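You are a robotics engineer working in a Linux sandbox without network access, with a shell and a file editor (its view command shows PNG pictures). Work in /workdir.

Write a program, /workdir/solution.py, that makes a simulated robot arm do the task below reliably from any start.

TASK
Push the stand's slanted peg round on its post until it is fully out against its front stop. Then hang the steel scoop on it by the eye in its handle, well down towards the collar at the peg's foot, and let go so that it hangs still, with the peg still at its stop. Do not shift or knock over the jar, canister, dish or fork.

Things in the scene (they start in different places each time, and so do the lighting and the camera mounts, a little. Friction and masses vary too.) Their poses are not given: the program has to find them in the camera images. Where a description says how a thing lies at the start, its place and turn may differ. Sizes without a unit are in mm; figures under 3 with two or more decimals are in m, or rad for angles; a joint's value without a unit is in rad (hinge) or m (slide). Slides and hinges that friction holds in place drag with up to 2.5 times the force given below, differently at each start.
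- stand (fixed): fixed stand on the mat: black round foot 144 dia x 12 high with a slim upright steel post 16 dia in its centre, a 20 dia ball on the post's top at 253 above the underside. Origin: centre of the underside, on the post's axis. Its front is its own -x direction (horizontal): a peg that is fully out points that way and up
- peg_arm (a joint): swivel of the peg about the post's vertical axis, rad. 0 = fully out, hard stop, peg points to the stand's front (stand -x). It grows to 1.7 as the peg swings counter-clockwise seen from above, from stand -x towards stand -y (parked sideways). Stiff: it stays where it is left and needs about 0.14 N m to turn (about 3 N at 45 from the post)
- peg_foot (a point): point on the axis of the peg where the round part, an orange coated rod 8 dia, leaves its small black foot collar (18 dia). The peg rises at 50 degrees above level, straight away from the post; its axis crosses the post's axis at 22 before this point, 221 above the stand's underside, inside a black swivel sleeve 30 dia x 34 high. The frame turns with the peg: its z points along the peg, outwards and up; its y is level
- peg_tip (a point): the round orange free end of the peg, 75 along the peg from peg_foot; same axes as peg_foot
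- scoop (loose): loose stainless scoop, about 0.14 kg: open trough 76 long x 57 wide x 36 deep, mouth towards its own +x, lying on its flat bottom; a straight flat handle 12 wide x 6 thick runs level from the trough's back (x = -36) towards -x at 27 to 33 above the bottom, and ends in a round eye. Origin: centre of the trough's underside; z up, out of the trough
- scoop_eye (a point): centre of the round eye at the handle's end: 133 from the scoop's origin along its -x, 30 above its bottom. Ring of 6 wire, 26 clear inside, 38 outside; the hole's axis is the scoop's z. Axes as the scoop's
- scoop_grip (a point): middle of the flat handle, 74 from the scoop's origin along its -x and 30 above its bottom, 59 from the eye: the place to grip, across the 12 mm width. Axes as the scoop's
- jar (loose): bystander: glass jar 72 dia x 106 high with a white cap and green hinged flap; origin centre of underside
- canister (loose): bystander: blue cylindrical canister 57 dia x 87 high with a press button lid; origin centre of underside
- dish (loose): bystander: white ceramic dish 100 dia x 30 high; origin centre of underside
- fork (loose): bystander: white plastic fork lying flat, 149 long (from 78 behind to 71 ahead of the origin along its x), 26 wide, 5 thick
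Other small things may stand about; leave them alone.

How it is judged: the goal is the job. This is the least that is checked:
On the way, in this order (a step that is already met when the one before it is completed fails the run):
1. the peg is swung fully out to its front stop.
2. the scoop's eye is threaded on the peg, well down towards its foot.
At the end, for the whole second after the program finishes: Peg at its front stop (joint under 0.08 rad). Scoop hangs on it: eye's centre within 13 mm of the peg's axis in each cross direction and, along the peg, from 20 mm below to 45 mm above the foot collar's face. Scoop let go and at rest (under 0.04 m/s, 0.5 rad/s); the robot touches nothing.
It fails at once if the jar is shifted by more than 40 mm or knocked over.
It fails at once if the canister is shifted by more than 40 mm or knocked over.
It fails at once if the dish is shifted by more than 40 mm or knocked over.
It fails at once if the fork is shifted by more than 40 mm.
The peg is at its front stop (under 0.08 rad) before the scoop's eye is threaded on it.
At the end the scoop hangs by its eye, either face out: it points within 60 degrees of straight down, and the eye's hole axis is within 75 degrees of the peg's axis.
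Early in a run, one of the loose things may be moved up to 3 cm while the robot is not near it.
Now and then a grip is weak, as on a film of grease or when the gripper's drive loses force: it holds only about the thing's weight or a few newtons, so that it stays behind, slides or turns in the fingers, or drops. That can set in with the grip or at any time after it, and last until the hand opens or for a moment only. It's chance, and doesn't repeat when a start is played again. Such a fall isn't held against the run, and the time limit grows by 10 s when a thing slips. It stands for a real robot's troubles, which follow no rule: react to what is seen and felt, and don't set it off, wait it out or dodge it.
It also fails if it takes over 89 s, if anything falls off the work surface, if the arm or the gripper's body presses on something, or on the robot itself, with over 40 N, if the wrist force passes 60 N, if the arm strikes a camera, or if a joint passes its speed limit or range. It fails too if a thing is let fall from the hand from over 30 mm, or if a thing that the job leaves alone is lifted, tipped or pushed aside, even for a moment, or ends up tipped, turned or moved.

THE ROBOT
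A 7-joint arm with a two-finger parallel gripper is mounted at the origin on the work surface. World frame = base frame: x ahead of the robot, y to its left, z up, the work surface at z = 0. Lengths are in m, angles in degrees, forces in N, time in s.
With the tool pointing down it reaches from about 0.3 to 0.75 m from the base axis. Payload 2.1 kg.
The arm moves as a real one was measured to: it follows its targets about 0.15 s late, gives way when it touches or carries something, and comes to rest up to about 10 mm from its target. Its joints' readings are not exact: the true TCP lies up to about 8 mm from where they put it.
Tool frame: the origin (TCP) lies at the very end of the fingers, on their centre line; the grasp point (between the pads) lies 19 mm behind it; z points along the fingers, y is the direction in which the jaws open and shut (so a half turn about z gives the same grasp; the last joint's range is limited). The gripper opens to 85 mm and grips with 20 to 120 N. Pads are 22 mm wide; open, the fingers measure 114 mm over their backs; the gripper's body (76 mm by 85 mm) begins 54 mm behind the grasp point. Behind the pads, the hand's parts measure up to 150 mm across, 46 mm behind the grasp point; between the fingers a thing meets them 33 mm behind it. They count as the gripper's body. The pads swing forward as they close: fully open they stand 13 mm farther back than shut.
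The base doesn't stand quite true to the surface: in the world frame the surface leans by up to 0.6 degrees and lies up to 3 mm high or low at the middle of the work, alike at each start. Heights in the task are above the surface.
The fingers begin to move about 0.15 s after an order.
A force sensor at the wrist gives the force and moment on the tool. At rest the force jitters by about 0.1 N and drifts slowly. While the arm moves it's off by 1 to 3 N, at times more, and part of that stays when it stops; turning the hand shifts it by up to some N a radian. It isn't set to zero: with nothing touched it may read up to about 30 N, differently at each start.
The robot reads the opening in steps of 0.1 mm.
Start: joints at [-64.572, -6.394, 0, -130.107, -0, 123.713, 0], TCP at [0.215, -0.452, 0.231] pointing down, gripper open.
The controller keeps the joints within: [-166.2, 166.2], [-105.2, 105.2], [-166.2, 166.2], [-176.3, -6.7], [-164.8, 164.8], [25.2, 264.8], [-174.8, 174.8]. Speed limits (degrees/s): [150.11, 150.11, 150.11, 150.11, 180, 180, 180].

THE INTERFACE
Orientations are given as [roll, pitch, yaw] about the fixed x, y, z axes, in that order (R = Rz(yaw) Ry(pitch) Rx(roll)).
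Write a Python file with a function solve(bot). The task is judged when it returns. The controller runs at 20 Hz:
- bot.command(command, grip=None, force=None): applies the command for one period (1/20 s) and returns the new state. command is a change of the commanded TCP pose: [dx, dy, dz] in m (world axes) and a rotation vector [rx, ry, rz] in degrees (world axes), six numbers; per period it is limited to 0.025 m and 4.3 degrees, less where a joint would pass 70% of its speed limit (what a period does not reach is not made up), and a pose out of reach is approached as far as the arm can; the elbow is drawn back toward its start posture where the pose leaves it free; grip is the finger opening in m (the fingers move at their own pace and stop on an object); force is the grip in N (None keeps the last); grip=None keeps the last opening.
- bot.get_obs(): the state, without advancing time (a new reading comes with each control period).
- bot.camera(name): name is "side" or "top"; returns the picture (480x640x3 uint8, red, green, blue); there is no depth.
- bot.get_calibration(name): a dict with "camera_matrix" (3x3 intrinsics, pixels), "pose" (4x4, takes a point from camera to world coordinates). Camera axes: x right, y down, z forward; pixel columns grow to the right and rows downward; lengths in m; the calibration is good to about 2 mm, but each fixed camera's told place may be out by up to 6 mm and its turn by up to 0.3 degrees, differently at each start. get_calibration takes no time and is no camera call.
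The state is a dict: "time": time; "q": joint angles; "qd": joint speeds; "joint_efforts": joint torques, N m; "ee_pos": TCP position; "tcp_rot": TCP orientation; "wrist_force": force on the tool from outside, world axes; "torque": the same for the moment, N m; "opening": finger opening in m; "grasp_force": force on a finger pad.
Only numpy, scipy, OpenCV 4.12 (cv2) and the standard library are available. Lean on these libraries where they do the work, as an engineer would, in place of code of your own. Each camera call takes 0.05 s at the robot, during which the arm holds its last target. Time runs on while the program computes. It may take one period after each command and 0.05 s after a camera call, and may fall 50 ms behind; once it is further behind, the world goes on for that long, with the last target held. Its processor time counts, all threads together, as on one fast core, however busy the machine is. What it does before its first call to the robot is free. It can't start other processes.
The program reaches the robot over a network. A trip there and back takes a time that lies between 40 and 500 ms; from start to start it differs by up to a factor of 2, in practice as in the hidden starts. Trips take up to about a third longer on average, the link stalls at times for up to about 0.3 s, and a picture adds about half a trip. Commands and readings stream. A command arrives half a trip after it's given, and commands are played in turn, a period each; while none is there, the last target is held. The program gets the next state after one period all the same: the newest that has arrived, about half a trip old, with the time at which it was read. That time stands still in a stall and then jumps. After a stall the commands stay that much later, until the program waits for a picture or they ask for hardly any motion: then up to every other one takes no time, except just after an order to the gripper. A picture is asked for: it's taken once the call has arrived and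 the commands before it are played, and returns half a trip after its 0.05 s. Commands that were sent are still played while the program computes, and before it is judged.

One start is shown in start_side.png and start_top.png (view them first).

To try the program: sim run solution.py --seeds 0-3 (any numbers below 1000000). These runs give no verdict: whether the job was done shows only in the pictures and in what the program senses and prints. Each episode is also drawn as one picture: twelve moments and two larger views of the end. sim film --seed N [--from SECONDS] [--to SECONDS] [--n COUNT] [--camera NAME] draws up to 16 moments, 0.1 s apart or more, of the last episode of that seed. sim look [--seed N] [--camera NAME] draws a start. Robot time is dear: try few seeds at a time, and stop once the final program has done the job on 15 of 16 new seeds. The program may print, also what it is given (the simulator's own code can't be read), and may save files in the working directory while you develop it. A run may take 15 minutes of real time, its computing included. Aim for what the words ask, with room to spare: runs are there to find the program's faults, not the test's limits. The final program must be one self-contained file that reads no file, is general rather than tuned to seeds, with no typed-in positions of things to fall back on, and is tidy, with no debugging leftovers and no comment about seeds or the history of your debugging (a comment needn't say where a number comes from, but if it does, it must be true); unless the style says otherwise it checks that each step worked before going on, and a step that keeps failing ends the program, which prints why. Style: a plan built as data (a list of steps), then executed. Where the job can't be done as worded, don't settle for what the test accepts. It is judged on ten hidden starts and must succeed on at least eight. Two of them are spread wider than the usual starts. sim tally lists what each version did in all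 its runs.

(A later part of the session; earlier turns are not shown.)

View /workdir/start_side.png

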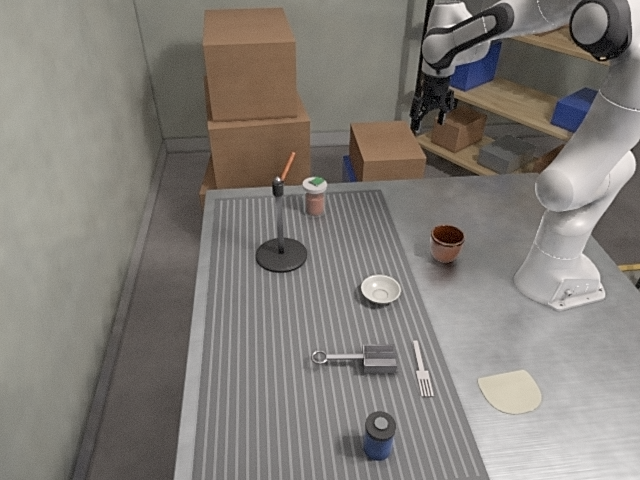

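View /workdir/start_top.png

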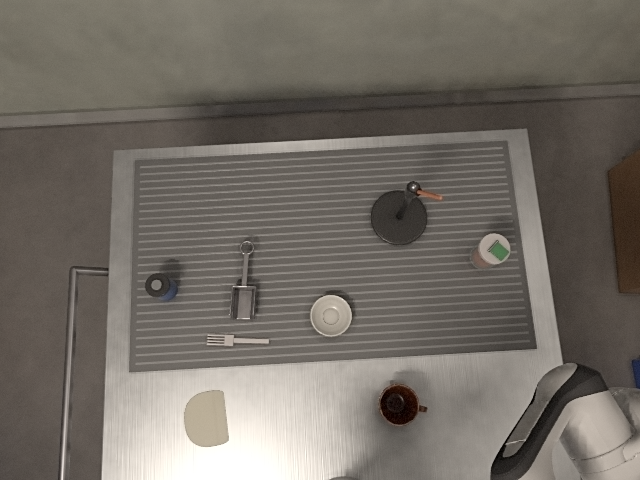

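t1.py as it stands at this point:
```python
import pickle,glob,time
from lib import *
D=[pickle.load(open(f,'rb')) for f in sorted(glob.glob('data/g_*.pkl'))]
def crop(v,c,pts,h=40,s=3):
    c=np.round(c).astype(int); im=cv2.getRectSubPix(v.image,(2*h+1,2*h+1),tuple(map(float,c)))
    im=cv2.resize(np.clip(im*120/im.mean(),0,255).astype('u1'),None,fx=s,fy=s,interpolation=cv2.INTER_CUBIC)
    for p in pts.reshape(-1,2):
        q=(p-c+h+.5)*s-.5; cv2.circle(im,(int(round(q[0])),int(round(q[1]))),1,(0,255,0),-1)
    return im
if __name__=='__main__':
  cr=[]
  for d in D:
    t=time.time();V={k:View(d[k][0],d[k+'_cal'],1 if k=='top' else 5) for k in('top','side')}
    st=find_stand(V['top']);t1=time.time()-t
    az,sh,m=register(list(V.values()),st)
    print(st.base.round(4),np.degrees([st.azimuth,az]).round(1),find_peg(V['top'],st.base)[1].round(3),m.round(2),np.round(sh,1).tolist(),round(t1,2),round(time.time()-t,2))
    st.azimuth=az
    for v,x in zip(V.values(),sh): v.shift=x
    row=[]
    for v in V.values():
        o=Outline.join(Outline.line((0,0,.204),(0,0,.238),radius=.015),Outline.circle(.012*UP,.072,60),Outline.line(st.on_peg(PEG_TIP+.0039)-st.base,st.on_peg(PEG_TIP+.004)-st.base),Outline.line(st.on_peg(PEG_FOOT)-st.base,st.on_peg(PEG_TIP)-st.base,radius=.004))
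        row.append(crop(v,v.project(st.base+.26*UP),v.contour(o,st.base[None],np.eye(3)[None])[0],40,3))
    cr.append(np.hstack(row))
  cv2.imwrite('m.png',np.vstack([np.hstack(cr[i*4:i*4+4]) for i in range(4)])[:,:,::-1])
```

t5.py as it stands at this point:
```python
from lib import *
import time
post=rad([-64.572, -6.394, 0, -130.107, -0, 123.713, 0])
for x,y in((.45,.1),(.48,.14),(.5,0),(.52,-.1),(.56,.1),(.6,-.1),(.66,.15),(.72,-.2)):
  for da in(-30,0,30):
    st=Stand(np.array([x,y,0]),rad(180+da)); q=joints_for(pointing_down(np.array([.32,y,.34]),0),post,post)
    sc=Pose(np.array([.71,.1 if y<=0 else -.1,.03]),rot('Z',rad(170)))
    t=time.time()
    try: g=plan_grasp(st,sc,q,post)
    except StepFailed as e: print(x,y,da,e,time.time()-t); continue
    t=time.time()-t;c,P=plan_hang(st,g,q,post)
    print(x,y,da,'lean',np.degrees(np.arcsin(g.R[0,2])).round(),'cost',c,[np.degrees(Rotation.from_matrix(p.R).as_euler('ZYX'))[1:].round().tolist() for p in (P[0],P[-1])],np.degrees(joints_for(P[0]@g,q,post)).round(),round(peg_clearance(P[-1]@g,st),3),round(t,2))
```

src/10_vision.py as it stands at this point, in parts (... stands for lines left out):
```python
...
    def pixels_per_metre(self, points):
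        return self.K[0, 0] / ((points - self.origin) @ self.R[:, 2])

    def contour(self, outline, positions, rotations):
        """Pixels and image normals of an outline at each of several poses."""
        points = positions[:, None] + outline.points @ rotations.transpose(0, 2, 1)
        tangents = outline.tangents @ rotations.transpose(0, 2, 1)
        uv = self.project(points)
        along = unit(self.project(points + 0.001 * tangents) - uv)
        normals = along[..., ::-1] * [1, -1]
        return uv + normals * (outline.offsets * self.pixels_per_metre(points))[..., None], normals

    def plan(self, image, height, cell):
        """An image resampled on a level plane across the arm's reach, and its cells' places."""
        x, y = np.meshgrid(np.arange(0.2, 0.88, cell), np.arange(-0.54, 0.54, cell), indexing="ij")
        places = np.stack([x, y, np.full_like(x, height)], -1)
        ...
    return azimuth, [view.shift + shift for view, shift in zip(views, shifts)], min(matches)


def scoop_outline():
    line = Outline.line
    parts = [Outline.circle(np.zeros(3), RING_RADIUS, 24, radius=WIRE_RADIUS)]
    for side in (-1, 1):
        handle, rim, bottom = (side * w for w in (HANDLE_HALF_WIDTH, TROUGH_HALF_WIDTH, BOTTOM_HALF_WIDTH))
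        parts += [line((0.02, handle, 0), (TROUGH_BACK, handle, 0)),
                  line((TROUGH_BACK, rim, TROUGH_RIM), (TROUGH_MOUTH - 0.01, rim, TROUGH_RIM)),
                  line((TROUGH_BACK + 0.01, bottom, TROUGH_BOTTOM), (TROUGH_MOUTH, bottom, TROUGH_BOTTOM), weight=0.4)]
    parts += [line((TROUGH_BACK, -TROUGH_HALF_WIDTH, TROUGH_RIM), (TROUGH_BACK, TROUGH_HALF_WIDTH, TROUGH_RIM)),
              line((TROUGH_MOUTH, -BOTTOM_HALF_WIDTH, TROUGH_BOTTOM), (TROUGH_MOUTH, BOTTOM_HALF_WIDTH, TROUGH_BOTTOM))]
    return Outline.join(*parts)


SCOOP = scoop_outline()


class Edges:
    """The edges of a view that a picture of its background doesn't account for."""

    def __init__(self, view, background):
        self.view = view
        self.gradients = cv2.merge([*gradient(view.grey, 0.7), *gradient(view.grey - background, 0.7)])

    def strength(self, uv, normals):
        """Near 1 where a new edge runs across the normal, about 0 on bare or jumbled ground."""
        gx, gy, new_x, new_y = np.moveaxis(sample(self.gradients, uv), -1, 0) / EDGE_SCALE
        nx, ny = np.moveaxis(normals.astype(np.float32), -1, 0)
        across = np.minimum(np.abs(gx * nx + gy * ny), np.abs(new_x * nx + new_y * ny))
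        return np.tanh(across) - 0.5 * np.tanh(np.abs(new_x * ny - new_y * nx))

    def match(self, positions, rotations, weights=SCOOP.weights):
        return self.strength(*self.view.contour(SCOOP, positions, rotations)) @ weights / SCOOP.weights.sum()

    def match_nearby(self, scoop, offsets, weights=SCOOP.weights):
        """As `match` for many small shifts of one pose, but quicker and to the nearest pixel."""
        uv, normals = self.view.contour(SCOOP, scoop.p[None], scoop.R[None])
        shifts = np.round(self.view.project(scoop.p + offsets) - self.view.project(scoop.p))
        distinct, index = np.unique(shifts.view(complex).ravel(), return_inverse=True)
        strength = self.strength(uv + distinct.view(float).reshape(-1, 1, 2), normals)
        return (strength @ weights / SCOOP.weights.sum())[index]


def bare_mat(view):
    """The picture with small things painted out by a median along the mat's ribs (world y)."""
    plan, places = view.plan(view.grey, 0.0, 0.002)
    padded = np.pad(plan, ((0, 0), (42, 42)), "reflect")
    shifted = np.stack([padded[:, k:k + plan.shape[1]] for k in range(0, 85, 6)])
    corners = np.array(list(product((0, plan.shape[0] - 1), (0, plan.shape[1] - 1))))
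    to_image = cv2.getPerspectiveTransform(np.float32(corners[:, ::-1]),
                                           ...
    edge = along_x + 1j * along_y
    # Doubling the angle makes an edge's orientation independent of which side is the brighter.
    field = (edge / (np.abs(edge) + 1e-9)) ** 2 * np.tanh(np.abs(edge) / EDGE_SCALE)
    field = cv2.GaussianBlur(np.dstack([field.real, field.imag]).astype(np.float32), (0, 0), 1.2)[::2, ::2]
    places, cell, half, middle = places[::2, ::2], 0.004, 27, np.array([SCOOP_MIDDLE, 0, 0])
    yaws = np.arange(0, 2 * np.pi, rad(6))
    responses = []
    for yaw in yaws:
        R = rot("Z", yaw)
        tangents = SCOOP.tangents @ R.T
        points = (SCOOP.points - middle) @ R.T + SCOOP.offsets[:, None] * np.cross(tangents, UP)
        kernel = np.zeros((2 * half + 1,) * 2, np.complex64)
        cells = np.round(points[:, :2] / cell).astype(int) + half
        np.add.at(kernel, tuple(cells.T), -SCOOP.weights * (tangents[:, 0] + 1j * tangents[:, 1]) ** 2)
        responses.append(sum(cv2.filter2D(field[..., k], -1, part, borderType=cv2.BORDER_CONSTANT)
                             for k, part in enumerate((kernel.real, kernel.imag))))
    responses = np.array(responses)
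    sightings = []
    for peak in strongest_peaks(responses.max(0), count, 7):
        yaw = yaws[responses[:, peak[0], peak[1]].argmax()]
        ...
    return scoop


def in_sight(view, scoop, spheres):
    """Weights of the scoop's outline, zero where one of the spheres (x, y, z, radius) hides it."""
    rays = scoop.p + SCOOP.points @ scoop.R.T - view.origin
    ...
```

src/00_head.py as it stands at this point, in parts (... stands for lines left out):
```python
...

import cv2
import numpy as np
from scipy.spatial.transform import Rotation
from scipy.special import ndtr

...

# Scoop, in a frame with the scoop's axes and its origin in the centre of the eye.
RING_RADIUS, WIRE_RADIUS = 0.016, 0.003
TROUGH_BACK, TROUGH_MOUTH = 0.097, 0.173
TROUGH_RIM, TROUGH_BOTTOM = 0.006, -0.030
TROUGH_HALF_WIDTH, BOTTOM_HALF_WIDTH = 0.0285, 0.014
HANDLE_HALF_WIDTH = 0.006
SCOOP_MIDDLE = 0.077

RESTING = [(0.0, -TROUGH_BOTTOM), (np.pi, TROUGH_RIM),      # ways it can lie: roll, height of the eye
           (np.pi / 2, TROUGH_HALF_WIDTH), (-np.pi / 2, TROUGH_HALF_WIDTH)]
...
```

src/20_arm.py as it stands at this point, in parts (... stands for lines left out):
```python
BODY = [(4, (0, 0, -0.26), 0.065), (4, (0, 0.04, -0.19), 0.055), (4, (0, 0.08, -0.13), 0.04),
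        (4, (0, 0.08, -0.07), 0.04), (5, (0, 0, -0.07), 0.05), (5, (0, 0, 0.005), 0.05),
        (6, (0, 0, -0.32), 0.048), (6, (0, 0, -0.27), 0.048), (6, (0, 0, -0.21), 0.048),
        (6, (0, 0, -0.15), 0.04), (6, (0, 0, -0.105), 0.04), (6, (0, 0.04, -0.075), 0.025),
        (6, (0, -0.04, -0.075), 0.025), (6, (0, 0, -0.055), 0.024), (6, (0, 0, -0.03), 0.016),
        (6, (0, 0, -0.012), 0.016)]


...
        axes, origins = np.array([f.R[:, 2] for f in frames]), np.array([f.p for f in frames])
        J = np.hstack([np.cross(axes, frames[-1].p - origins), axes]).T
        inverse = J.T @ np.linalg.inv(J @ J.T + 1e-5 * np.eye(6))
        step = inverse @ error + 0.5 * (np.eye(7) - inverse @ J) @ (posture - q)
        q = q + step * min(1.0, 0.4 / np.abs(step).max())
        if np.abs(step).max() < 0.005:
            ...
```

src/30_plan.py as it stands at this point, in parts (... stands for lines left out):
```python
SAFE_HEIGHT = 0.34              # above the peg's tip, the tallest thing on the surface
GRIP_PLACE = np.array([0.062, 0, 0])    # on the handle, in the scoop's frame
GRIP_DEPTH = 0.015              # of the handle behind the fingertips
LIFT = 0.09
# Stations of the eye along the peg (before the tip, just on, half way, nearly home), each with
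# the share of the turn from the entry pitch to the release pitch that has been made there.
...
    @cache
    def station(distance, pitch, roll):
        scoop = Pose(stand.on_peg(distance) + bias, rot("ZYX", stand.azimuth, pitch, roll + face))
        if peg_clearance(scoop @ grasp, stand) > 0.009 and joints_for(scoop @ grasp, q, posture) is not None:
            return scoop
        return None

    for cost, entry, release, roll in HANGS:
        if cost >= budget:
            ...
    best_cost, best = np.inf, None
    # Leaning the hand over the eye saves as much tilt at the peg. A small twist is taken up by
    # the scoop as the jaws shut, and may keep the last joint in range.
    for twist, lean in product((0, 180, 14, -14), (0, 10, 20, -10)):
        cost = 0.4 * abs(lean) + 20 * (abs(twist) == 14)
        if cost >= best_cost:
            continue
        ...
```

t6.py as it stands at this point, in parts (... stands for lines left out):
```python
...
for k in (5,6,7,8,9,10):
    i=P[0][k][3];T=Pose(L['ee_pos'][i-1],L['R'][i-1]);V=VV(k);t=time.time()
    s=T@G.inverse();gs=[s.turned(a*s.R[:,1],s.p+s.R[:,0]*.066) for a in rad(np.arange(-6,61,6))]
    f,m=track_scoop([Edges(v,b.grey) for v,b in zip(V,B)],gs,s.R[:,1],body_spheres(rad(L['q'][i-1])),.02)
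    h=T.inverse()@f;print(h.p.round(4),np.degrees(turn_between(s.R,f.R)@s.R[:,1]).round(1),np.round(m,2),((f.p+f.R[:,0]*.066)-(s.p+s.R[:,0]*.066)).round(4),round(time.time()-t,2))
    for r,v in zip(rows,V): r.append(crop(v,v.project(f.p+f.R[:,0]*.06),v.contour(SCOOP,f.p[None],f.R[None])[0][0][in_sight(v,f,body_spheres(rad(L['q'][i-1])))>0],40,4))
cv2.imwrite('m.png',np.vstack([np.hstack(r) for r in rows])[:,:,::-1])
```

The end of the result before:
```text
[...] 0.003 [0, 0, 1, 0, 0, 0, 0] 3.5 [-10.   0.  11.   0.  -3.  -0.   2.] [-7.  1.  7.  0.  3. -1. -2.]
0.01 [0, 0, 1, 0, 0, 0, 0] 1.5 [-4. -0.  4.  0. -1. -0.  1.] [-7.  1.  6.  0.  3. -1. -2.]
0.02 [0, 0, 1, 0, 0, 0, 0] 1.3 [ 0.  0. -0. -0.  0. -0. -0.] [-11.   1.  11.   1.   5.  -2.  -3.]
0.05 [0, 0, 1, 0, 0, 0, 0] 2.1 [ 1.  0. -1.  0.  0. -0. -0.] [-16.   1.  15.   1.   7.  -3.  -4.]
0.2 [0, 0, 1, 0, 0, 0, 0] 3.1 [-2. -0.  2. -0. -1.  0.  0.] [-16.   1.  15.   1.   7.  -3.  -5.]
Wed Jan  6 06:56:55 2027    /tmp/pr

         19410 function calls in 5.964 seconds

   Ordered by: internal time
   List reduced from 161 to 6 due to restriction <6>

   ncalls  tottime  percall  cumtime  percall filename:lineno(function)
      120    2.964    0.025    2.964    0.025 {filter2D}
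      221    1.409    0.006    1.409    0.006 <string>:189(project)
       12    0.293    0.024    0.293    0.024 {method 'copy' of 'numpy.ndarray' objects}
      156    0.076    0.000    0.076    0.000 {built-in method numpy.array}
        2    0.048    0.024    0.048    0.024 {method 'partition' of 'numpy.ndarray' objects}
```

```bash
cd /workdir; cat > t8.py <<'E'
from t1 import *
cr=[]
for i in (12,14,3,7,8,13):
    d=D[i];V=[View(d[k][0]*.5+d[k][1]*.5,d[k+'_cal'],1) for k in('top','side')]
    P=find_scoop(*V);E=Edges(V[1],bare_mat(V[1]));off=grid_of(span(.02,.001),span(.02,.001))@V[1].R[:,:2].T
    P=P.shifted(off[E.match_nearby(P,off).argmax()]);v=V[1]
    L=Outline.line
    o=Outline.join(SCOOP,*[L((.097,s*.0285,-.016),(.173,s*.0285,-.016)) for s in(-1,1)],*[L((.097,s*.0285,-.016),(.097,s*.0285,.006)) for s in(-1,1)])
    cr.append(crop(v,v.project(P.p+P.R[:,0]*.13),v.contour(o,P.p[None],P.R[None])[0],28,11))
cv2.imwrite('m.png',np.vstack([np.hstack(cr[:3]),np.hstack(cr[3:])])[:,:,::-1])
E
python t8.py
```

View /workdir/m.png

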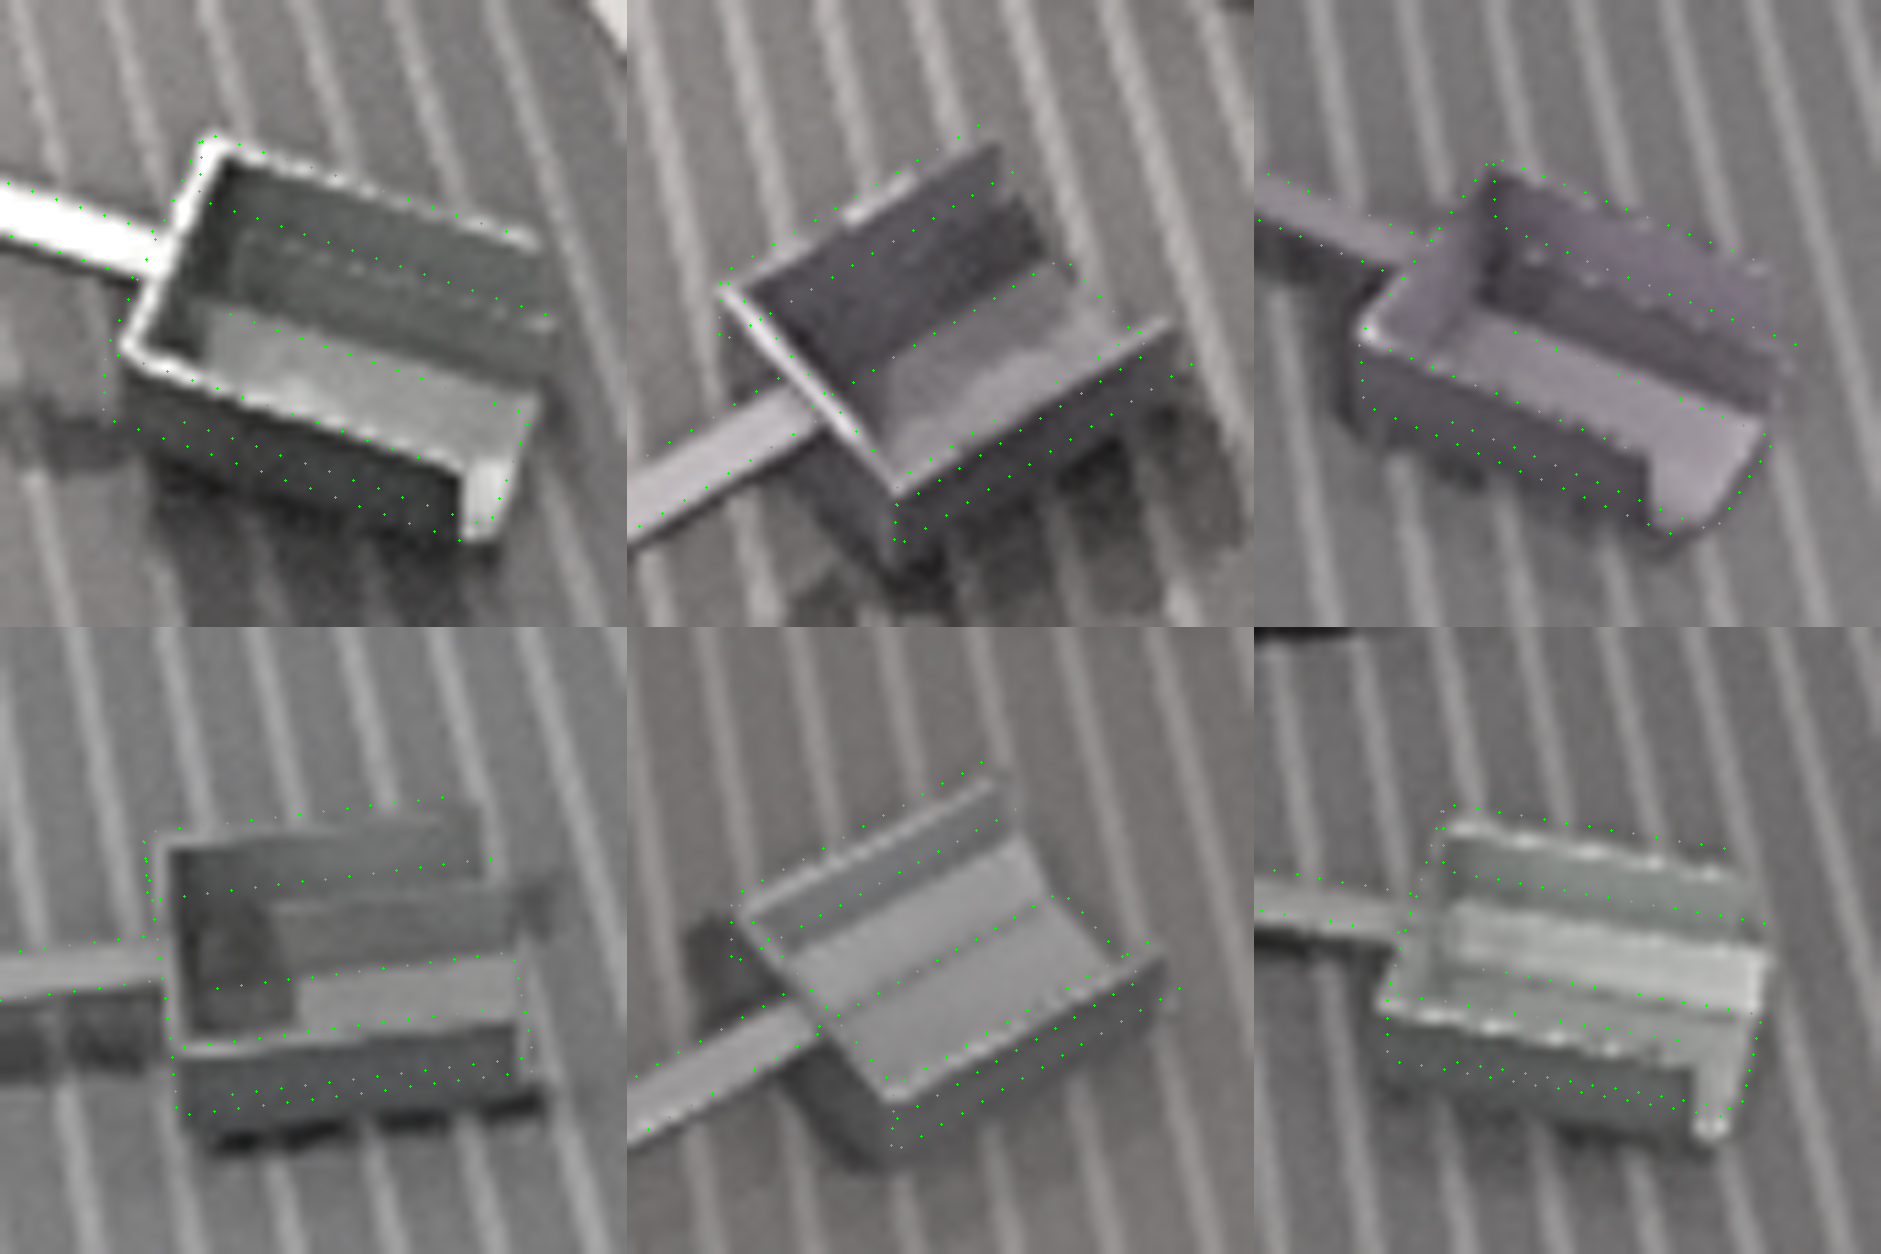

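```bash
cd /workdir; python - <<'E'
s=open('src/10_vision.py').read()
a=s.index('def scoop_outline');b=s.index('SCOOP = ')
s=s[:a]+'''def scoop_outline():
    line = Outline.line
    parts = [Outline.circle(ORIGIN, RING_RADIUS, 24, radius=WIRE_RADIUS, weight=1.3)]
    for side in (-1, 1):
        handle, wall, floor = (side * w for w in (HANDLE_HALF_WIDTH, TROUGH_HALF_WIDTH, FLOOR_HALF_WIDTH))
        parts += [line((0.02, handle, 0), (TROUGH_BACK, handle, 0)),
                  line((TROUGH_BACK, wall, TROUGH_RIM), (WALL_END, wall, TROUGH_RIM)),
                  line((TROUGH_BACK, wall, WALL_FOOT), (WALL_END, wall, WALL_FOOT), weight=0.5),
                  line((TROUGH_BACK, wall, TROUGH_RIM), (TROUGH_BACK, wall, WALL_FOOT), weight=0.7),
                  line((WALL_END, wall, TROUGH_RIM), (WALL_END, wall, WALL_FOOT), weight=0.7),
                  line((TROUGH_BACK, floor, TROUGH_FLOOR), (TROUGH_LIP, floor, TROUGH_FLOOR), weight=0.5),
                  line((TROUGH_BACK, 0, TROUGH_RIM), (TROUGH_BACK, wall, TROUGH_RIM)),
                  line((TROUGH_LIP, 0, TROUGH_FLOOR), (TROUGH_LIP, floor, TROUGH_FLOOR))]
    return Outline.join(*parts)


'''+s[b:]
s=s.replace("TROUGH_BOTTOM","TROUGH_FLOOR")
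a=s.index('    def contour');b=s.index('    def plan')
s=s[:a]+'''    def contour(self, outline, positions, rotations):
        """Pixels, image normals and foreshortened weights of an outline at each of several poses."""
        points = positions[:, None] + outline.points @ rotations.transpose(0, 2, 1)
        tangents = outline.tangents @ rotations.transpose(0, 2, 1)
        uv, scale = self.project(points), self.pixels_per_metre(points)
        along = (self.project(points + 0.001 * tangents) - uv) / (0.001 * scale[..., None])
        normals = unit(along)[..., ::-1] * [1, -1]
        weights = outline.weights * np.hypot(along[..., 0], along[..., 1])
        return uv + normals * (outline.offsets * scale)[..., None], normals, weights

'''+s[b:]
a=s.index('class Edges');b=s.index('def bare_mat')
s=s[:a]+'''class Edges:
    """The edges in a view that neither its background nor the spheres (x, y, z, radius) account for."""

    def __init__(self, view, background, spheres=()):
        self.view = view
        self.gradients = cv2.merge([*gradient(view.grey, 0.7), *gradient(view.grey - background, 0.7)])
        for *centre, radius in spheres:
            pixels = view.pixels_per_metre(np.array(centre)) * (radius + 0.005)
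            cv2.circle(self.gradients, np.round(view.project(np.array(centre))).astype(int), round(pixels), 0, -1)

    def strength(self, uv, normals):
        """Near 1 where a new edge runs across the normal, about 0 on bare or jumbled ground."""
        gx, gy, new_x, new_y = np.moveaxis(sample(self.gradients, uv), -1, 0) / EDGE_SCALE
        nx, ny = np.moveaxis(normals.astype(np.float32), -1, 0)
        across = np.minimum(np.abs(gx * nx + gy * ny), np.abs(new_x * nx + new_y * ny))
        return np.tanh(across) - 0.5 * np.tanh(np.abs(new_x * ny - new_y * nx))

    def match(self, positions, rotations, outline=SCOOP):
        uv, normals, weights = self.view.contour(outline, positions, rotations)
        return (self.strength(uv, normals) * weights).sum(1) / outline.weights.sum()

    def match_nearby(self, scoop, offsets):
        """As `match` for many small shifts of one pose, but quicker and to the nearest pixel."""
        uv, normals, weights = self.view.contour(SCOOP, scoop.p[None], scoop.R[None])
        shifts = np.round(self.view.project(scoop.p + offsets) - self.view.project(scoop.p))
        distinct, index = np.unique(shifts @ [1, 1j], return_inverse=True)
        strength = self.strength(uv + np.column_stack([distinct.real, distinct.imag])[:, None], normals)
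        return (strength @ weights[0] / SCOOP.weights.sum())[index]


'''+s[b:]
a=s.index('    field = cv2.GaussianBlur');b=s.index('    sightings = []')
s=s[:a]+'''    field = cv2.GaussianBlur(np.dstack([field.real, field.imag]).astype(np.float32), (0, 0), 1.2)[::2, ::2]
    places, cell, size = places[::2, ::2], 0.004, (200, 300)
    spectrum = fft2(field[..., 0] + 1j * field[..., 1], size)
    yaws = np.arange(0, 2 * np.pi, rad(6))
    responses = np.empty((len(yaws), *field.shape[:2]), np.float32)
    for yaw, response in zip(yaws, responses):
        R = rot("Z", yaw)
        tangents = SCOOP.tangents @ R.T
        points = (SCOOP.points - [SCOOP_MIDDLE, 0, 0]) @ R.T + SCOOP.offsets[:, None] * np.cross(tangents, UP)
        kernel = np.zeros(size, np.complex64)
        cells = np.round(points[:, :2] / cell).astype(int)
        np.add.at(kernel, tuple(cells.T), -SCOOP.weights * (tangents @ [1, 1j, 0]) ** 2)
        response[:] = ifft2(spectrum * fft2(kernel).conj()).real[:len(field), :field.shape[1]]
'''+s[b:]
a=s.index('def in_sight')
s=s[:a]+'''def track_scoop(edges, expected, pivot, turns, spread):
    """Fit the scoop in all views near an expected pose.

    It may be out by about `spread`, and turned about its own y axis through `pivot` by about one
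    of `turns`. Returns the pose, the turn, and how well it matches in each view.
    """
    hinge = expected.R[:, 1]
    offsets = grid_of(*[span(spread, 0.002)] * 3)
    doubt = 0.03 * (offsets ** 2).sum(1) / spread ** 2
    rough = []
    for turn in turns:
        guess = expected.turned(turn * hinge, pivot)
        scores = sum(each.match_nearby(guess, offsets) for each in edges) - doubt - 0.03 * (turn != 0)
        rough.append((scores.max(), *(guess.p + offsets[scores.argmax()]), turn))

    def poses(trials):
        return trials[:, :3], Rotation.from_rotvec(trials[:, 3:] * hinge).as_matrix() @ expected.R

    best, _ = climb(lambda trials: sum(each.match(*poses(trials)) for each in edges),
                    max(rough)[1:], [0.001] * 3 + [rad(1)], 2, reach=1)
    positions, rotations = poses(best[None])
    return Pose(positions[0], rotations[0]), best[3], [each.match(positions, rotations)[0] for each in edges]
'''
open('src/10_vision.py','w').write(s)
s=open('src/00_head.py').read()
s=s.replace("TROUGH_BACK, TROUGH_MOUTH = 0.097, 0.173","TROUGH_BACK, WALL_END, TROUGH_LIP = 0.097, 0.166, 0.173      # x").replace("TROUGH_RIM, TROUGH_BOTTOM = 0.006, -0.030","TROUGH_RIM, WALL_FOOT, TROUGH_FLOOR = 0.006, -0.020, -0.030  # z").replace("BOTTOM_HALF","FLOOR_HALF").replace("TROUGH_BOTTOM","TROUGH_FLOOR").replace("from scipy.spatial","from scipy.fft import fft2, ifft2\nfrom scipy.spatial")
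open('src/00_head.py','w').write(s)
s=open('src/20_arm.py').read()
s=s.replace("@ (posture - q)","@ ((posture - q) * [0, 1, 1, 1, 1, 1, 0])")
s=s.replace("""(6, (0, 0, -0.15), 0.04), (6, (0, 0, -0.105), 0.04), (6, (0, 0.04, -0.075), 0.025),
        (6, (0, -0.04, -0.075), 0.025), (6, (0, 0, -0.055), 0.024), (6, (0, 0, -0.03), 0.016),
        (6, (0, 0, -0.012), 0.016)]""","""(6, (0.045, 0.045, -0.2), 0.03), (6, (0, 0, -0.15), 0.04), (6, (0, 0, -0.11), 0.04),
        (6, (0, 0, -0.08), 0.028), (6, (0, 0, -0.01), 0.016),
        *((6, (0, side * y, z), 0.02) for side in (-1, 1)
          for y, z in ((0.008, -0.03), (0.022, -0.05), (0.038, -0.065), (0.046, -0.085), (0.04, -0.105)))]""")
open('src/20_arm.py','w').write(s)
s=open('src/30_plan.py').read()
s=s.replace("(0, 10, 20, -10)):\n        cost = 0.4 * abs(lean)","(12, 20, 0, -10)):\n        cost = 0.4 * abs(lean - 12)")
s=s.replace("""        if peg_clearance(scoop @ grasp, stand) > 0.009 and joints_for(scoop @ grasp, q, posture) is not None:
            return scoop
        return None
""","""        if peg_clearance(scoop @ grasp, stand) < 0.009:
            return None
        joints = joints_for(scoop @ grasp, q, posture)
        # At 180 degrees in joint 6 the wrist is singular: joints 5 and 7 line up.
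        return scoop if joints is not None and joints[5] < rad(168) else None
""")
open('src/30_plan.py','w').write(s)
E
cat > src/40_steps.py <<'E'


# ---------------------------------------------------------------- steps

PUSH_RADIUS, PUSH_HEIGHT = 0.050, 0.250     # of the fingertips, from the post's axis and the surface
STOP_FORCE = 19.0               # about twice the most that the swivel's friction can give
OFF_STOP = 0.04                 # the peg counts as moved off its stop beyond this
OPEN, GRIP_FORCE = 0.048, 90.0


class Job:
    """What is known about the scene, and the steps that act on it."""

    def __init__(self, bot):
        self.bot, self.arm = bot, Arm(bot)
        self.shifts = [np.zeros(2), np.zeros(2)]    # per camera, lays the stand on its picture
        self.backgrounds = None     # per camera, the scene without the arm
        self.stand = None
        self.felt_stop = None       # azimuth of the fingers when the peg would go no further
        self.scoop = None           # its pose where it lies
        self.grasp = None           # the TCP in the scoop's frame, as planned
        self.held = None            # the scoop in the TCP's frame, as last seen
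        self.turn = 0.0             # how far it has turned in the fingers
        self.picked_at = None       # the TCP's pose at the pick, while the hand is shut on the scoop
        self.stations = None        # poses of the scoop along the peg

    # -- looking and feeling

    def look(self):
        views = [View(self.bot.camera(name), self.bot.get_calibration(name), slack)
                 for name, slack in (("top", 1.0), ("side", 5.0))]
        for view, shift in zip(views, self.shifts):
            view.shift = shift
        return views

    def edges(self, views):
        spheres = body_spheres(self.arm.q)
        return [Edges(view, background, spheres) for view, background in zip(views, self.backgrounds)]

    def peg_off_stop(self, top):
        azimuth, match = find_peg(top, self.stand.base)
        return match > 0.7 and wrap(azimuth - self.stand.azimuth) > OFF_STOP

    def lost(self):
        return self.arm.state["opening"] < 0.003

    def require_held(self, resume="put back"):
        if self.lost():
            raise StepFailed("the scoop has slipped out of the fingers", resume)

    def see_in_hand(self, views, spread=0.016):
        """Update the scoop's pose in the hand from the pictures; returns its match in each."""
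        tcp = self.arm.pose
        expected = tcp @ self.held
        turns = rad(np.arange(-12, 61, 6))
        scoop, turn, matches = track_scoop(self.edges(views), expected, expected.p + expected.R @ GRIP_PLACE,
                                           turns, spread)
        return tcp.inverse() @ scoop, turn, matches

    def grasp_now(self):
        """The planned grasp, with the turn that the scoop has since made in the fingers."""
        return self.grasp.turned([0, -self.turn, 0], GRIP_PLACE)

    def eye_to(self, scoop, **options):
        return self.arm.servo(Pose(scoop.p, scoop.R @ self.held.R.T), self.held.p, **options)

    # -- moving about

    def rise(self):
        if self.arm.target.p[2] < SAFE_HEIGHT - 0.001:
            self.arm.move(overhead(self.arm.target))

    def stand_back(self, far=False):
        """Take the empty hand out of the cameras' way."""
        self.rise()
        if far:
            self.arm.move(pointing_down(0.4 * heading(rad(-30)) + SAFE_HEIGHT * UP, 0.0))
            self.arm.move(overhead(self.arm.home))
        else:
            self.arm.move(pointing_down(0.31 * heading(azimuth_of(self.stand.base)) + SAFE_HEIGHT * UP, 0.0))
        self.arm.rest()

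    # -- the steps of the plan

    def find_the_stand(self):
        self.stand = find_stand(self.look()[0])

    def push_peg(self):
        """Sweep the shut fingers clockwise round the post until the peg stops them."""
        arm, base = self.arm, self.stand.base

        def on_arc(azimuth):
            return pointing_down(base + PUSH_RADIUS * heading(azimuth) + PUSH_HEIGHT * UP, azimuth + np.pi / 2)

        def sweep(speed):
            """One period along the arc, with the fingers kept on it and square to it."""
            azimuth = azimuth_of(arm.pose.p - base)
            here = on_arc(azimuth)
            step = speed * heading(azimuth + np.pi / 2) + SERVO_GAIN * (here.p - arm.pose.p)
            turn = limited(turn_between(arm.target.R, on_arc(azimuth + 0.3 * speed / PUSH_RADIUS).R), rad(1.5))
            arm.send(arm.target.turned(turn, arm.target.p).shifted(step * PERIOD))
            return azimuth

        start = self.stand.azimuth + rad(48)
        arm.grip(0.0, 40.0)
        self.rise()
        arm.move(overhead(on_arc(start)))
        arm.servo(overhead(on_arc(start)), tolerance=0.004)
        if arm.move(on_arc(start), speed=0.07, until=arm.touch(10.0)):
            raise StepFailed("the fingers met something on their way down beside the peg", "clear the view")
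        arm.rest()

        free = arm.force
        self.felt_stop = None
        for _ in range(round(12 / PERIOD)):
            azimuth = sweep(-0.022)
            if (arm.force - free) @ heading(azimuth + np.pi / 2) > STOP_FORCE:
                self.felt_stop = azimuth
                break
            if np.linalg.norm(arm.force - free) > 30 or (start - azimuth + 1) % (2 * np.pi) - 1 > PEG_TRAVEL + 1.1:
                break
        for _ in range(round(3 / PERIOD)):
            if wrap(sweep(0.04) - azimuth) > 0.2:
                break
        self.rise()
        if self.felt_stop is None:
            raise StepFailed("the peg's stop was not felt", "clear the view")

    def check_peg(self):
        """See that the peg stands where the fingers were stopped, and fix it in both pictures."""
        self.arm.grip(OPEN)
        self.stand_back()
        self.views = self.look()
        self.stand.azimuth, match = find_peg(self.views[0], self.stand.base)
        if match < 0.6:
            raise StepFailed("the peg is not to be seen")
        if not 0 < wrap(self.felt_stop - self.stand.azimuth) < rad(45):
            raise StepFailed("the peg is not where the fingers were stopped", "push peg")
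        self.stand.azimuth, self.shifts, match = register(self.views, self.stand)
        if match < 0.5:
            raise StepFailed("the peg is not clearly seen by both cameras")
        for view, shift in zip(self.views, self.shifts):
            view.shift = shift
        self.backgrounds = [view.grey for view in self.views]

    def find_the_scoop(self):
        self.scoop = find_scoop(*self.views)
        self.grasp = plan_grasp(self.stand, self.scoop, self.arm.q, self.arm.posture)

    def grip_scoop(self):
        arm = self.arm
        goal = self.scoop @ self.grasp
        goal = goal.at_height(max(goal.p[2], 0.001))
        arm.move(overhead(goal))
        arm.move(goal.shifted(LIFT * UP))
        arm.move(goal.at_height(0.06), speed=0.1)
        arm.servo(goal.at_height(0.06), tolerance=0.0025)
        if arm.servo(goal, along=UP, speed=0.04, tolerance=0.0025, until=arm.touch(6.0)):
            if arm.pose.p[2] - goal.p[2] > 0.012:
                raise StepFailed("the fingers met something above the handle", "clear the view")
            arm.servo(arm.pose.shifted(0.003 * UP))
        self.picked_at = arm.pose
        arm.grip(0.0, GRIP_FORCE)
        arm.wait(0.9)
        if not 0.003 < arm.state["opening"] < 0.016:
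            raise StepFailed("the fingers did not shut on the handle", "put back")
        self.held, self.turn = self.grasp.inverse(), 0.0

    def lift_scoop(self):
        self.arm.move(self.arm.target.shifted(LIFT * UP), speed=0.12)
        self.arm.rest()
        self.require_held()
        held, turn, matches = self.see_in_hand(self.look())
        if abs(turn) > rad(15) and sum(matches) > 0.3:
            raise StepFailed("the scoop has turned in the fingers", "put back")

    def plan_stations(self):
        hang = plan_hang(self.stand, self.grasp_now(), self.arm.q, self.arm.posture)
        if hang is None:
            raise StepFailed("the scoop can't be hung as it sits in the fingers", "put back")
        self.stations = hang[1]

    def carry_scoop(self):
        """Over the top of the stand to a place on the peg's axis, short of its tip."""
        self.plan_stations()
        before_tip = self.stations[0].shifted(0.02 * self.stand.axis) @ self.held.inverse()
        for pose in (overhead(self.arm.target, CARRY_HEIGHT), before_tip.at_height(CARRY_HEIGHT), before_tip):
            self.arm.move(pose, until=self.lost)
            self.require_held()

    def aim_eye(self):
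        """Look and correct until the eye is seen on the peg's axis."""
        self.eye_to(self.stations[0].shifted(0.006 * self.stand.axis), tolerance=0.003, until=self.lost)
        for _ in range(4):
            self.arm.rest()
            self.require_held()
            views = self.look()
            if self.peg_off_stop(views[0]):
                raise StepFailed("the peg has come off its stop", "put back")
            held, turn, matches = self.see_in_hand(views)
            if sum(matches) < 0.2:
                raise StepFailed("the scoop is not to be seen in the hand", "put back")
            change = np.linalg.norm(held.p - self.held.p)
            self.held, self.turn = held, self.turn + turn
            if abs(turn) > rad(4):
                self.plan_stations()
            self.eye_to(self.stations[0], until=self.lost)
            if change < 0.003 and abs(turn) < rad(4):
                return
        raise StepFailed("the eye's place does not settle", "put back")

    def slide_to(self, station):
        """Run the eye along the peg; returns True if it was stopped on the way."""
        touch = self.arm.touch(5.0)
        return self.eye_to(station, along=self.stand.axis, speed=0.025, tolerance=0.002,
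                           until=lambda: touch() or self.lost())

    def thread_eye(self):
        for station in self.stations[1:]:
            stopped = self.slide_to(station)
            self.require_held("let go")
            along, _ = self.stand.peg_coordinates(self.arm.point(self.held.p))
            if stopped and along > PEG_FOOT + 0.025:
                self.eye_to(self.stations[0], along=self.stand.axis, tolerance=0.003)
                raise StepFailed("the eye was stopped on its way down the peg", "aim eye")
            self.arm.rest()
            self.see_in_hand(self.look())

    def seat_eye(self):
        """Go down to the collar, then lower the eye until it is felt to rest on the peg."""
        arm = self.arm
        along, _ = self.stand.peg_coordinates(arm.point(self.held.p))
        self.slide_to(self.stations[-1].shifted((PEG_FOOT + 0.008 - STATIONS[-1][0]) * self.stand.axis))
        arm.rest()
        scoop = arm.pose @ self.held
        down = scoop.R[:, 0]
        felt = self.eye_to(Pose(scoop.p + 0.02 * down, arm.target.R @ self.held.R), along=down, speed=0.01,
                           until=arm.touch(2.5))
        self.require_held("let go")
        if not felt:
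            self.eye_to(self.stations[-1], tolerance=0.003)
            self.eye_to(self.stations[0], along=self.stand.axis, tolerance=0.003)
            raise StepFailed("the eye was not felt to rest on the peg", "aim eye")

    def let_go(self):
        arm = self.arm
        arm.grip(OPEN)
        arm.wait(1.0)
        self.picked_at = None
        away = -arm.target.R[:, 2]
        arm.move(arm.target.shifted(0.045 * away), speed=0.08)
        self.stand_back()

    def check_result(self):
        for _ in range(6):
            self.views = self.look()
            self.arm.wait(0.3)

    def put_back(self):
        raise StepFailed("not yet", None)

    def clear_view(self):
        raise StepFailed("not yet", None)


@dataclass
class Step:
    name: str
    action: object
    then: str | None        # the step that follows when this one has worked
    tries: int = 3          # failures of this step that end the program


PLAN = [
    Step("find stand", Job.find_the_stand, then="push peg"),
    Step("push peg", Job.push_peg, then="check peg"),
    Step("check peg", Job.check_peg, then="find scoop"),
    Step("find scoop", Job.find_the_scoop, then="grip scoop"),
    Step("grip scoop", Job.grip_scoop, then="lift scoop"),
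    Step("lift scoop", Job.lift_scoop, then="carry scoop"),
    Step("carry scoop", Job.carry_scoop, then="aim eye"),
    Step("aim eye", Job.aim_eye, then="thread eye"),
    Step("thread eye", Job.thread_eye, then="seat eye"),
    Step("seat eye", Job.seat_eye, then="let go"),
    Step("let go", Job.let_go, then="check result"),
    Step("check result", Job.check_result, then=None),
    Step("put back", Job.put_back, then="clear the view", tries=1),
    Step("clear the view", Job.clear_view, then="find scoop", tries=1),
]


def solve(bot):
    job, steps, failures = Job(bot), {step.name: step for step in PLAN}, Counter()
    name = PLAN[0].name
    while name is not None:
        step = steps[name]
        try:
            step.action(job)
            name = step.then
        except StepFailed as failure:
            failures[step.name] += 1
            print(f"{job.arm.state['time']:.1f} s, {step.name}: {failure}")
            if failures[step.name] >= step.tries:
                print(f"Giving up: '{step.name}' keeps failing.")
                return
            name = failure.resume or step.name
    print("Done: the scoop hangs on the peg, and the peg is at its stop.")
E
sed -i 's/^LIFT = 0.09/LIFT = 0.09\nCARRY_HEIGHT = 0.44             # keeps the trough above the peg too/' src/30_plan.py
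cat > src/dev.py <<'E'

import pickle,time
class Log:
    def __init__(s,bot): s.b=bot; s.rows=[]; s.pics=[]; s.tag=''; s.tracks=[]; s.job=None
    def __getattr__(s,n): return getattr(s.b,n)
    def command(s,c,**k):
        if HOOK: k=HOOK(s,k)
        o=s.b.command(c,**k); s.rows.append((s.tag,np.array(c),k,o)); return o
    def camera(s,n):
        im=s.b.camera(n); s.pics.append((s.tag,n,im,len(s.rows))); return im
HOOK=None
_solve=solve; _track=track_scoop; LOG=None
def track_scoop(edges,expected,pivot,turns,spread):
    r=_track(edges,expected,pivot,turns,spread); j=LOG.job
    LOG.tracks.append(dict(tag=LOG.tag,pic=len(LOG.pics)-2,exp=(expected.p,expected.R),pivot=pivot,turns=turns,spread=spread,res=(r[0].p,r[0].R),bg=BG.setdefault(id(j.backgrounds),j.backgrounds),shifts=j.shifts,q=j.arm.q,st=(j.stand.base,j.stand.azimuth),tcp=(j.arm.pose.p,j.arm.pose.R)))
    print('     track',LOG.tag,'d',((r[0].p-expected.p)@expected.R*1e3).round(1),'turn %.1f'%np.degrees(r[1]),np.round(r[2],2),'peg',np.round(np.array(j.stand.peg_coordinates(r[0].p))*1e3,1)); return r
BG={}
def _wrap(st):
    f=st.action
    def g(job):
        LOG.tag=st.name; LOG.job=job; f(job); x=''
        if st.name in('find stand','check peg'): x='%s az %.1f felt %s sh %s'%(job.stand.base[:2].round(3),np.degrees(job.stand.azimuth)%360,job.felt_stop and round(np.degrees(job.felt_stop)%360),np.round(job.shifts,1).tolist())
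        if st.name=='find scoop': x='%s %s lean %.0f'%(job.scoop.p.round(3),Rotation.from_matrix(job.scoop.R).as_euler('ZYX',degrees=True).round(),np.degrees(np.arcsin(job.grasp.R[0,2])))
        if st.name=='carry scoop': x='%s q %s'%([Rotation.from_matrix(p.R).as_euler('ZYX',degrees=True)[1:].round().tolist() for p in (job.stations[0],job.stations[-1])],job.arm.state['q'].round())
        if st.name=='seat eye': x=np.round(np.array(job.stand.peg_coordinates(job.arm.point(job.held.p)))*1e3,1)
        if len(x) or st.name in('check result','aim eye'): print('  %.1f'%job.arm.state['time'],st.name,x)
    st.action=g
for _s in PLAN:_wrap(_s)
def solve(bot):
    global LOG
    LOG=bot=Log(bot)
    try: _solve(bot)
    finally:
        fn='/workdir/data/r_%d.pkl'%(time.time()*1000); print(fn); j=bot.job
        pickle.dump(dict(rows=bot.rows,pics=bot.pics,tracks=bot.tracks,st=(j.stand.base,j.stand.azimuth),shifts=j.shifts,bg=j.backgrounds,cal={k:bot.get_calibration(k) for k in('top','side')}),open(fn,'wb'))
E
cat > build.sh <<'E'
cat src/[0-9]*.py > solution.py; cat solution.py src/dev.py > dev.py
E
sh build.sh; python t5.py
python - <<'E'
s=open('t6.py').read()
s=s.replace("f,m=track_scoop([Edges(v,b.grey) for v,b in zip(V,B)],gs,s.R[:,1],body_spheres(rad(L['q'][i-1])),.02)","EE=[Edges(v,b.grey,body_spheres(rad(L['q'][i-1]))) for v,b in zip(V,B)];f,_,m=track_scoop(EE,s,s.p+s.R[:,0]*.066,rad(np.arange(-12,61,6)),.016)\n    for v,x in zip(V,EE): v.image[(x.gradients==0).all(2),2]+=60").replace("[in_sight(v,f,body_spheres(rad(L['q'][i-1])))>0]","")
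open('t6.py','w').write(s)
E
python t6.py
```

View /workdir/m.png

```text
0.45 0.1 -30 lean 12.0 cost 0.0 [[60.0, -0.0], [60.0, -0.0]] [  26.  -37.   19. -165.  -51.  134.  107.] 0.024 0.06
0.45 0.1 0 lean 12.0 cost 14.5 [[50.0, 24.0], [60.0, 24.0]] [  22.  -49.   18. -170.  -37.  132.   72.] 0.025 0.31
0.45 0.1 30 lean 12.0 cost 12.0 [[60.0, -24.0], [60.0, -24.0]] [   1.  -43.  -20. -170.   50.  130.  -94.] 0.025 0.31
0.48 0.14 -30 lean 12.0 cost 0.0 [[60.0, -0.0], [60.0, -0.0]] [  29.  -25.   17. -156.  -56.  131.  113.] 0.024 0.05
0.48 0.14 0 lean 12.0 cost 12.0 [[60.0, 24.0], [60.0, 24.0]] [  23.  -35.   19. -165.  -57.  134.   96.] 0.025 0.31
0.48 0.14 30 lean 12.0 cost 12.0 [[60.0, -24.0], [60.0, -24.0]] [  12.  -38.  -20. -167.   57.  139.  -93.] 0.025 0.46
0.5 0 -30 lean 12.0 cost 6.0 [[60.0, 12.0], [60.0, 12.0]] [   9.  -32.   18. -161.  -55.  134.  103.] 0.024 0.04
0.5 0 0 lean 12.0 cost 29.5 [[35.0, -24.0], [45.0, -24.0]] [  -0.  -45.  -13. -164.   25.  134.  -37.] 0.012 0.95
0.5 0 30 lean 20.0 cost 5.0 [[55.0, 0.0], [55.0, 0.0]] [  -1.  -41.  -16. -167.   28.  150.  -68.] 0.011 0.07
0.52 -0.1 -30 lean 0.0 cost 12.0 [[60.0, 24.0], [60.0, 24.0]] [   2.  -24.   18. -160.  -75.  124.  117.] 0.037 0.28
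0.52 -0.1 0 lean 12.0 cost 17.0 [[55.0, -24.0], [55.0, -24.0]] [  -9.  -35.  -20. -164.   53.  143.  -83.] 0.021 0.39
0.52 -0.1 30 lean 12.0 cost 0.0 [[60.0, 0.0], [60.0, 0.0]] [ -18.  -25.  -16. -156.   60.  138. -110.] 0.024 0.05
0.56 0.1 -30 lean 12.0 cost 5.0 [[55.0, 0.0], [55.0, 0.0]] [  16.  -19.   14. -150.  -56.  141.  102.] 0.021 0.04
0.56 0.1 0 lean 12.0 cost 16.0 [[50.0, 12.0], [50.0, 12.0]] [  -5.  -33.   23. -163.  -33.  161.   54.] 0.017 0.15
0.56 0.1 30 lean 0.0 cost 17.0 [[55.0, -24.0], [55.0, -24.0]] [   0.  -19.  -16. -153.   73.  127. -109.] 0.033 0.19
0.6 -0.1 -30 lean 12.0 cost 12.0 [[60.0, 24.0], [60.0, 24.0]] [   1.  -11.   11. -144.  -66.  128.  103.] 0.025 0.03
0.6 -0.1 0 lean 12.0 cost 12.0 [[60.0, -24.0], [60.0, -24.0]] [ -11.  -18.  -11. -151.   76.  143.  -99.] 0.025 0.23
0.6 -0.1 30 lean 12.0 cost 0.0 [[60.0, 0.0], [60.0, 0.0]] [ -19.  -12.   -9. -144.   69.  139. -111.] 0.024 0.04
0.66 0.15 -30 lean 12.0 cost 0.0 [[60.0, -0.0], [60.0, -0.0]] [  31.    1.   -0. -130.  -67.  135.  110.] 0.024 0.03
0.66 0.15 0 lean 12.0 cost 6.0 [[60.0, 12.0], [60.0, 12.0]] [  14.   -8.    4. -141.  -83.  155.   99.] 0.024 0.11
0.66 0.15 30 lean 12.0 cost 12.0 [[60.0, -24.0], [60.0, -24.0]] [  84.  -33.  -82. -139.   33.  156.  -77.] 0.025 0.04
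0.72 -0.2 -30 lean 12.0 cost 8.5 [[50.0, 12.0], [60.0, 12.0]] [  -7.    2.   -1. -127.  -55.  150.   72.] 0.024 0.17
0.72 -0.2 0 lean 12.0 cost 6.0 [[60.0, -12.0], [60.0, -12.0]] [ -24.    3.    2. -128.   78.  152.  -96.] 0.024 0.16
0.72 -0.2 30 lean 12.0 cost 0.0 [[60.0, 0.0], [60.0, 0.0]] [ -42.   13.   11. -115.   62.  135. -105.] 0.024 0.03
0.9850811958312988
[ 0.0606 -0.0004 -0.0409] 24.5 [0.12 0.24] [ 0.0047  0.0031 -0.012 ] 0.3
[ 0.0488 -0.0002 -0.0454] 24.0 [0.12 0.24] [ 0.0005  0.0015 -0.007 ] 0.41
[ 0.0507 -0.0033 -0.0478] 24.0 [0.1  0.23] [ 0.0015  0.0045 -0.004 ] 0.37
[ 0.0477 -0.0015 -0.0449] 23.5 [0.1  0.26] [-0.      0.0032 -0.0079] 0.35
[ 0.0472 -0.0026 -0.0441] 23.0 [0.11 0.22] [-0.0001  0.0044 -0.0087] 0.36
[ 0.0475 -0.0039 -0.044 ] 23.0 [0.1  0.23] [ 0.0004  0.0054 -0.0087] 0.26
```

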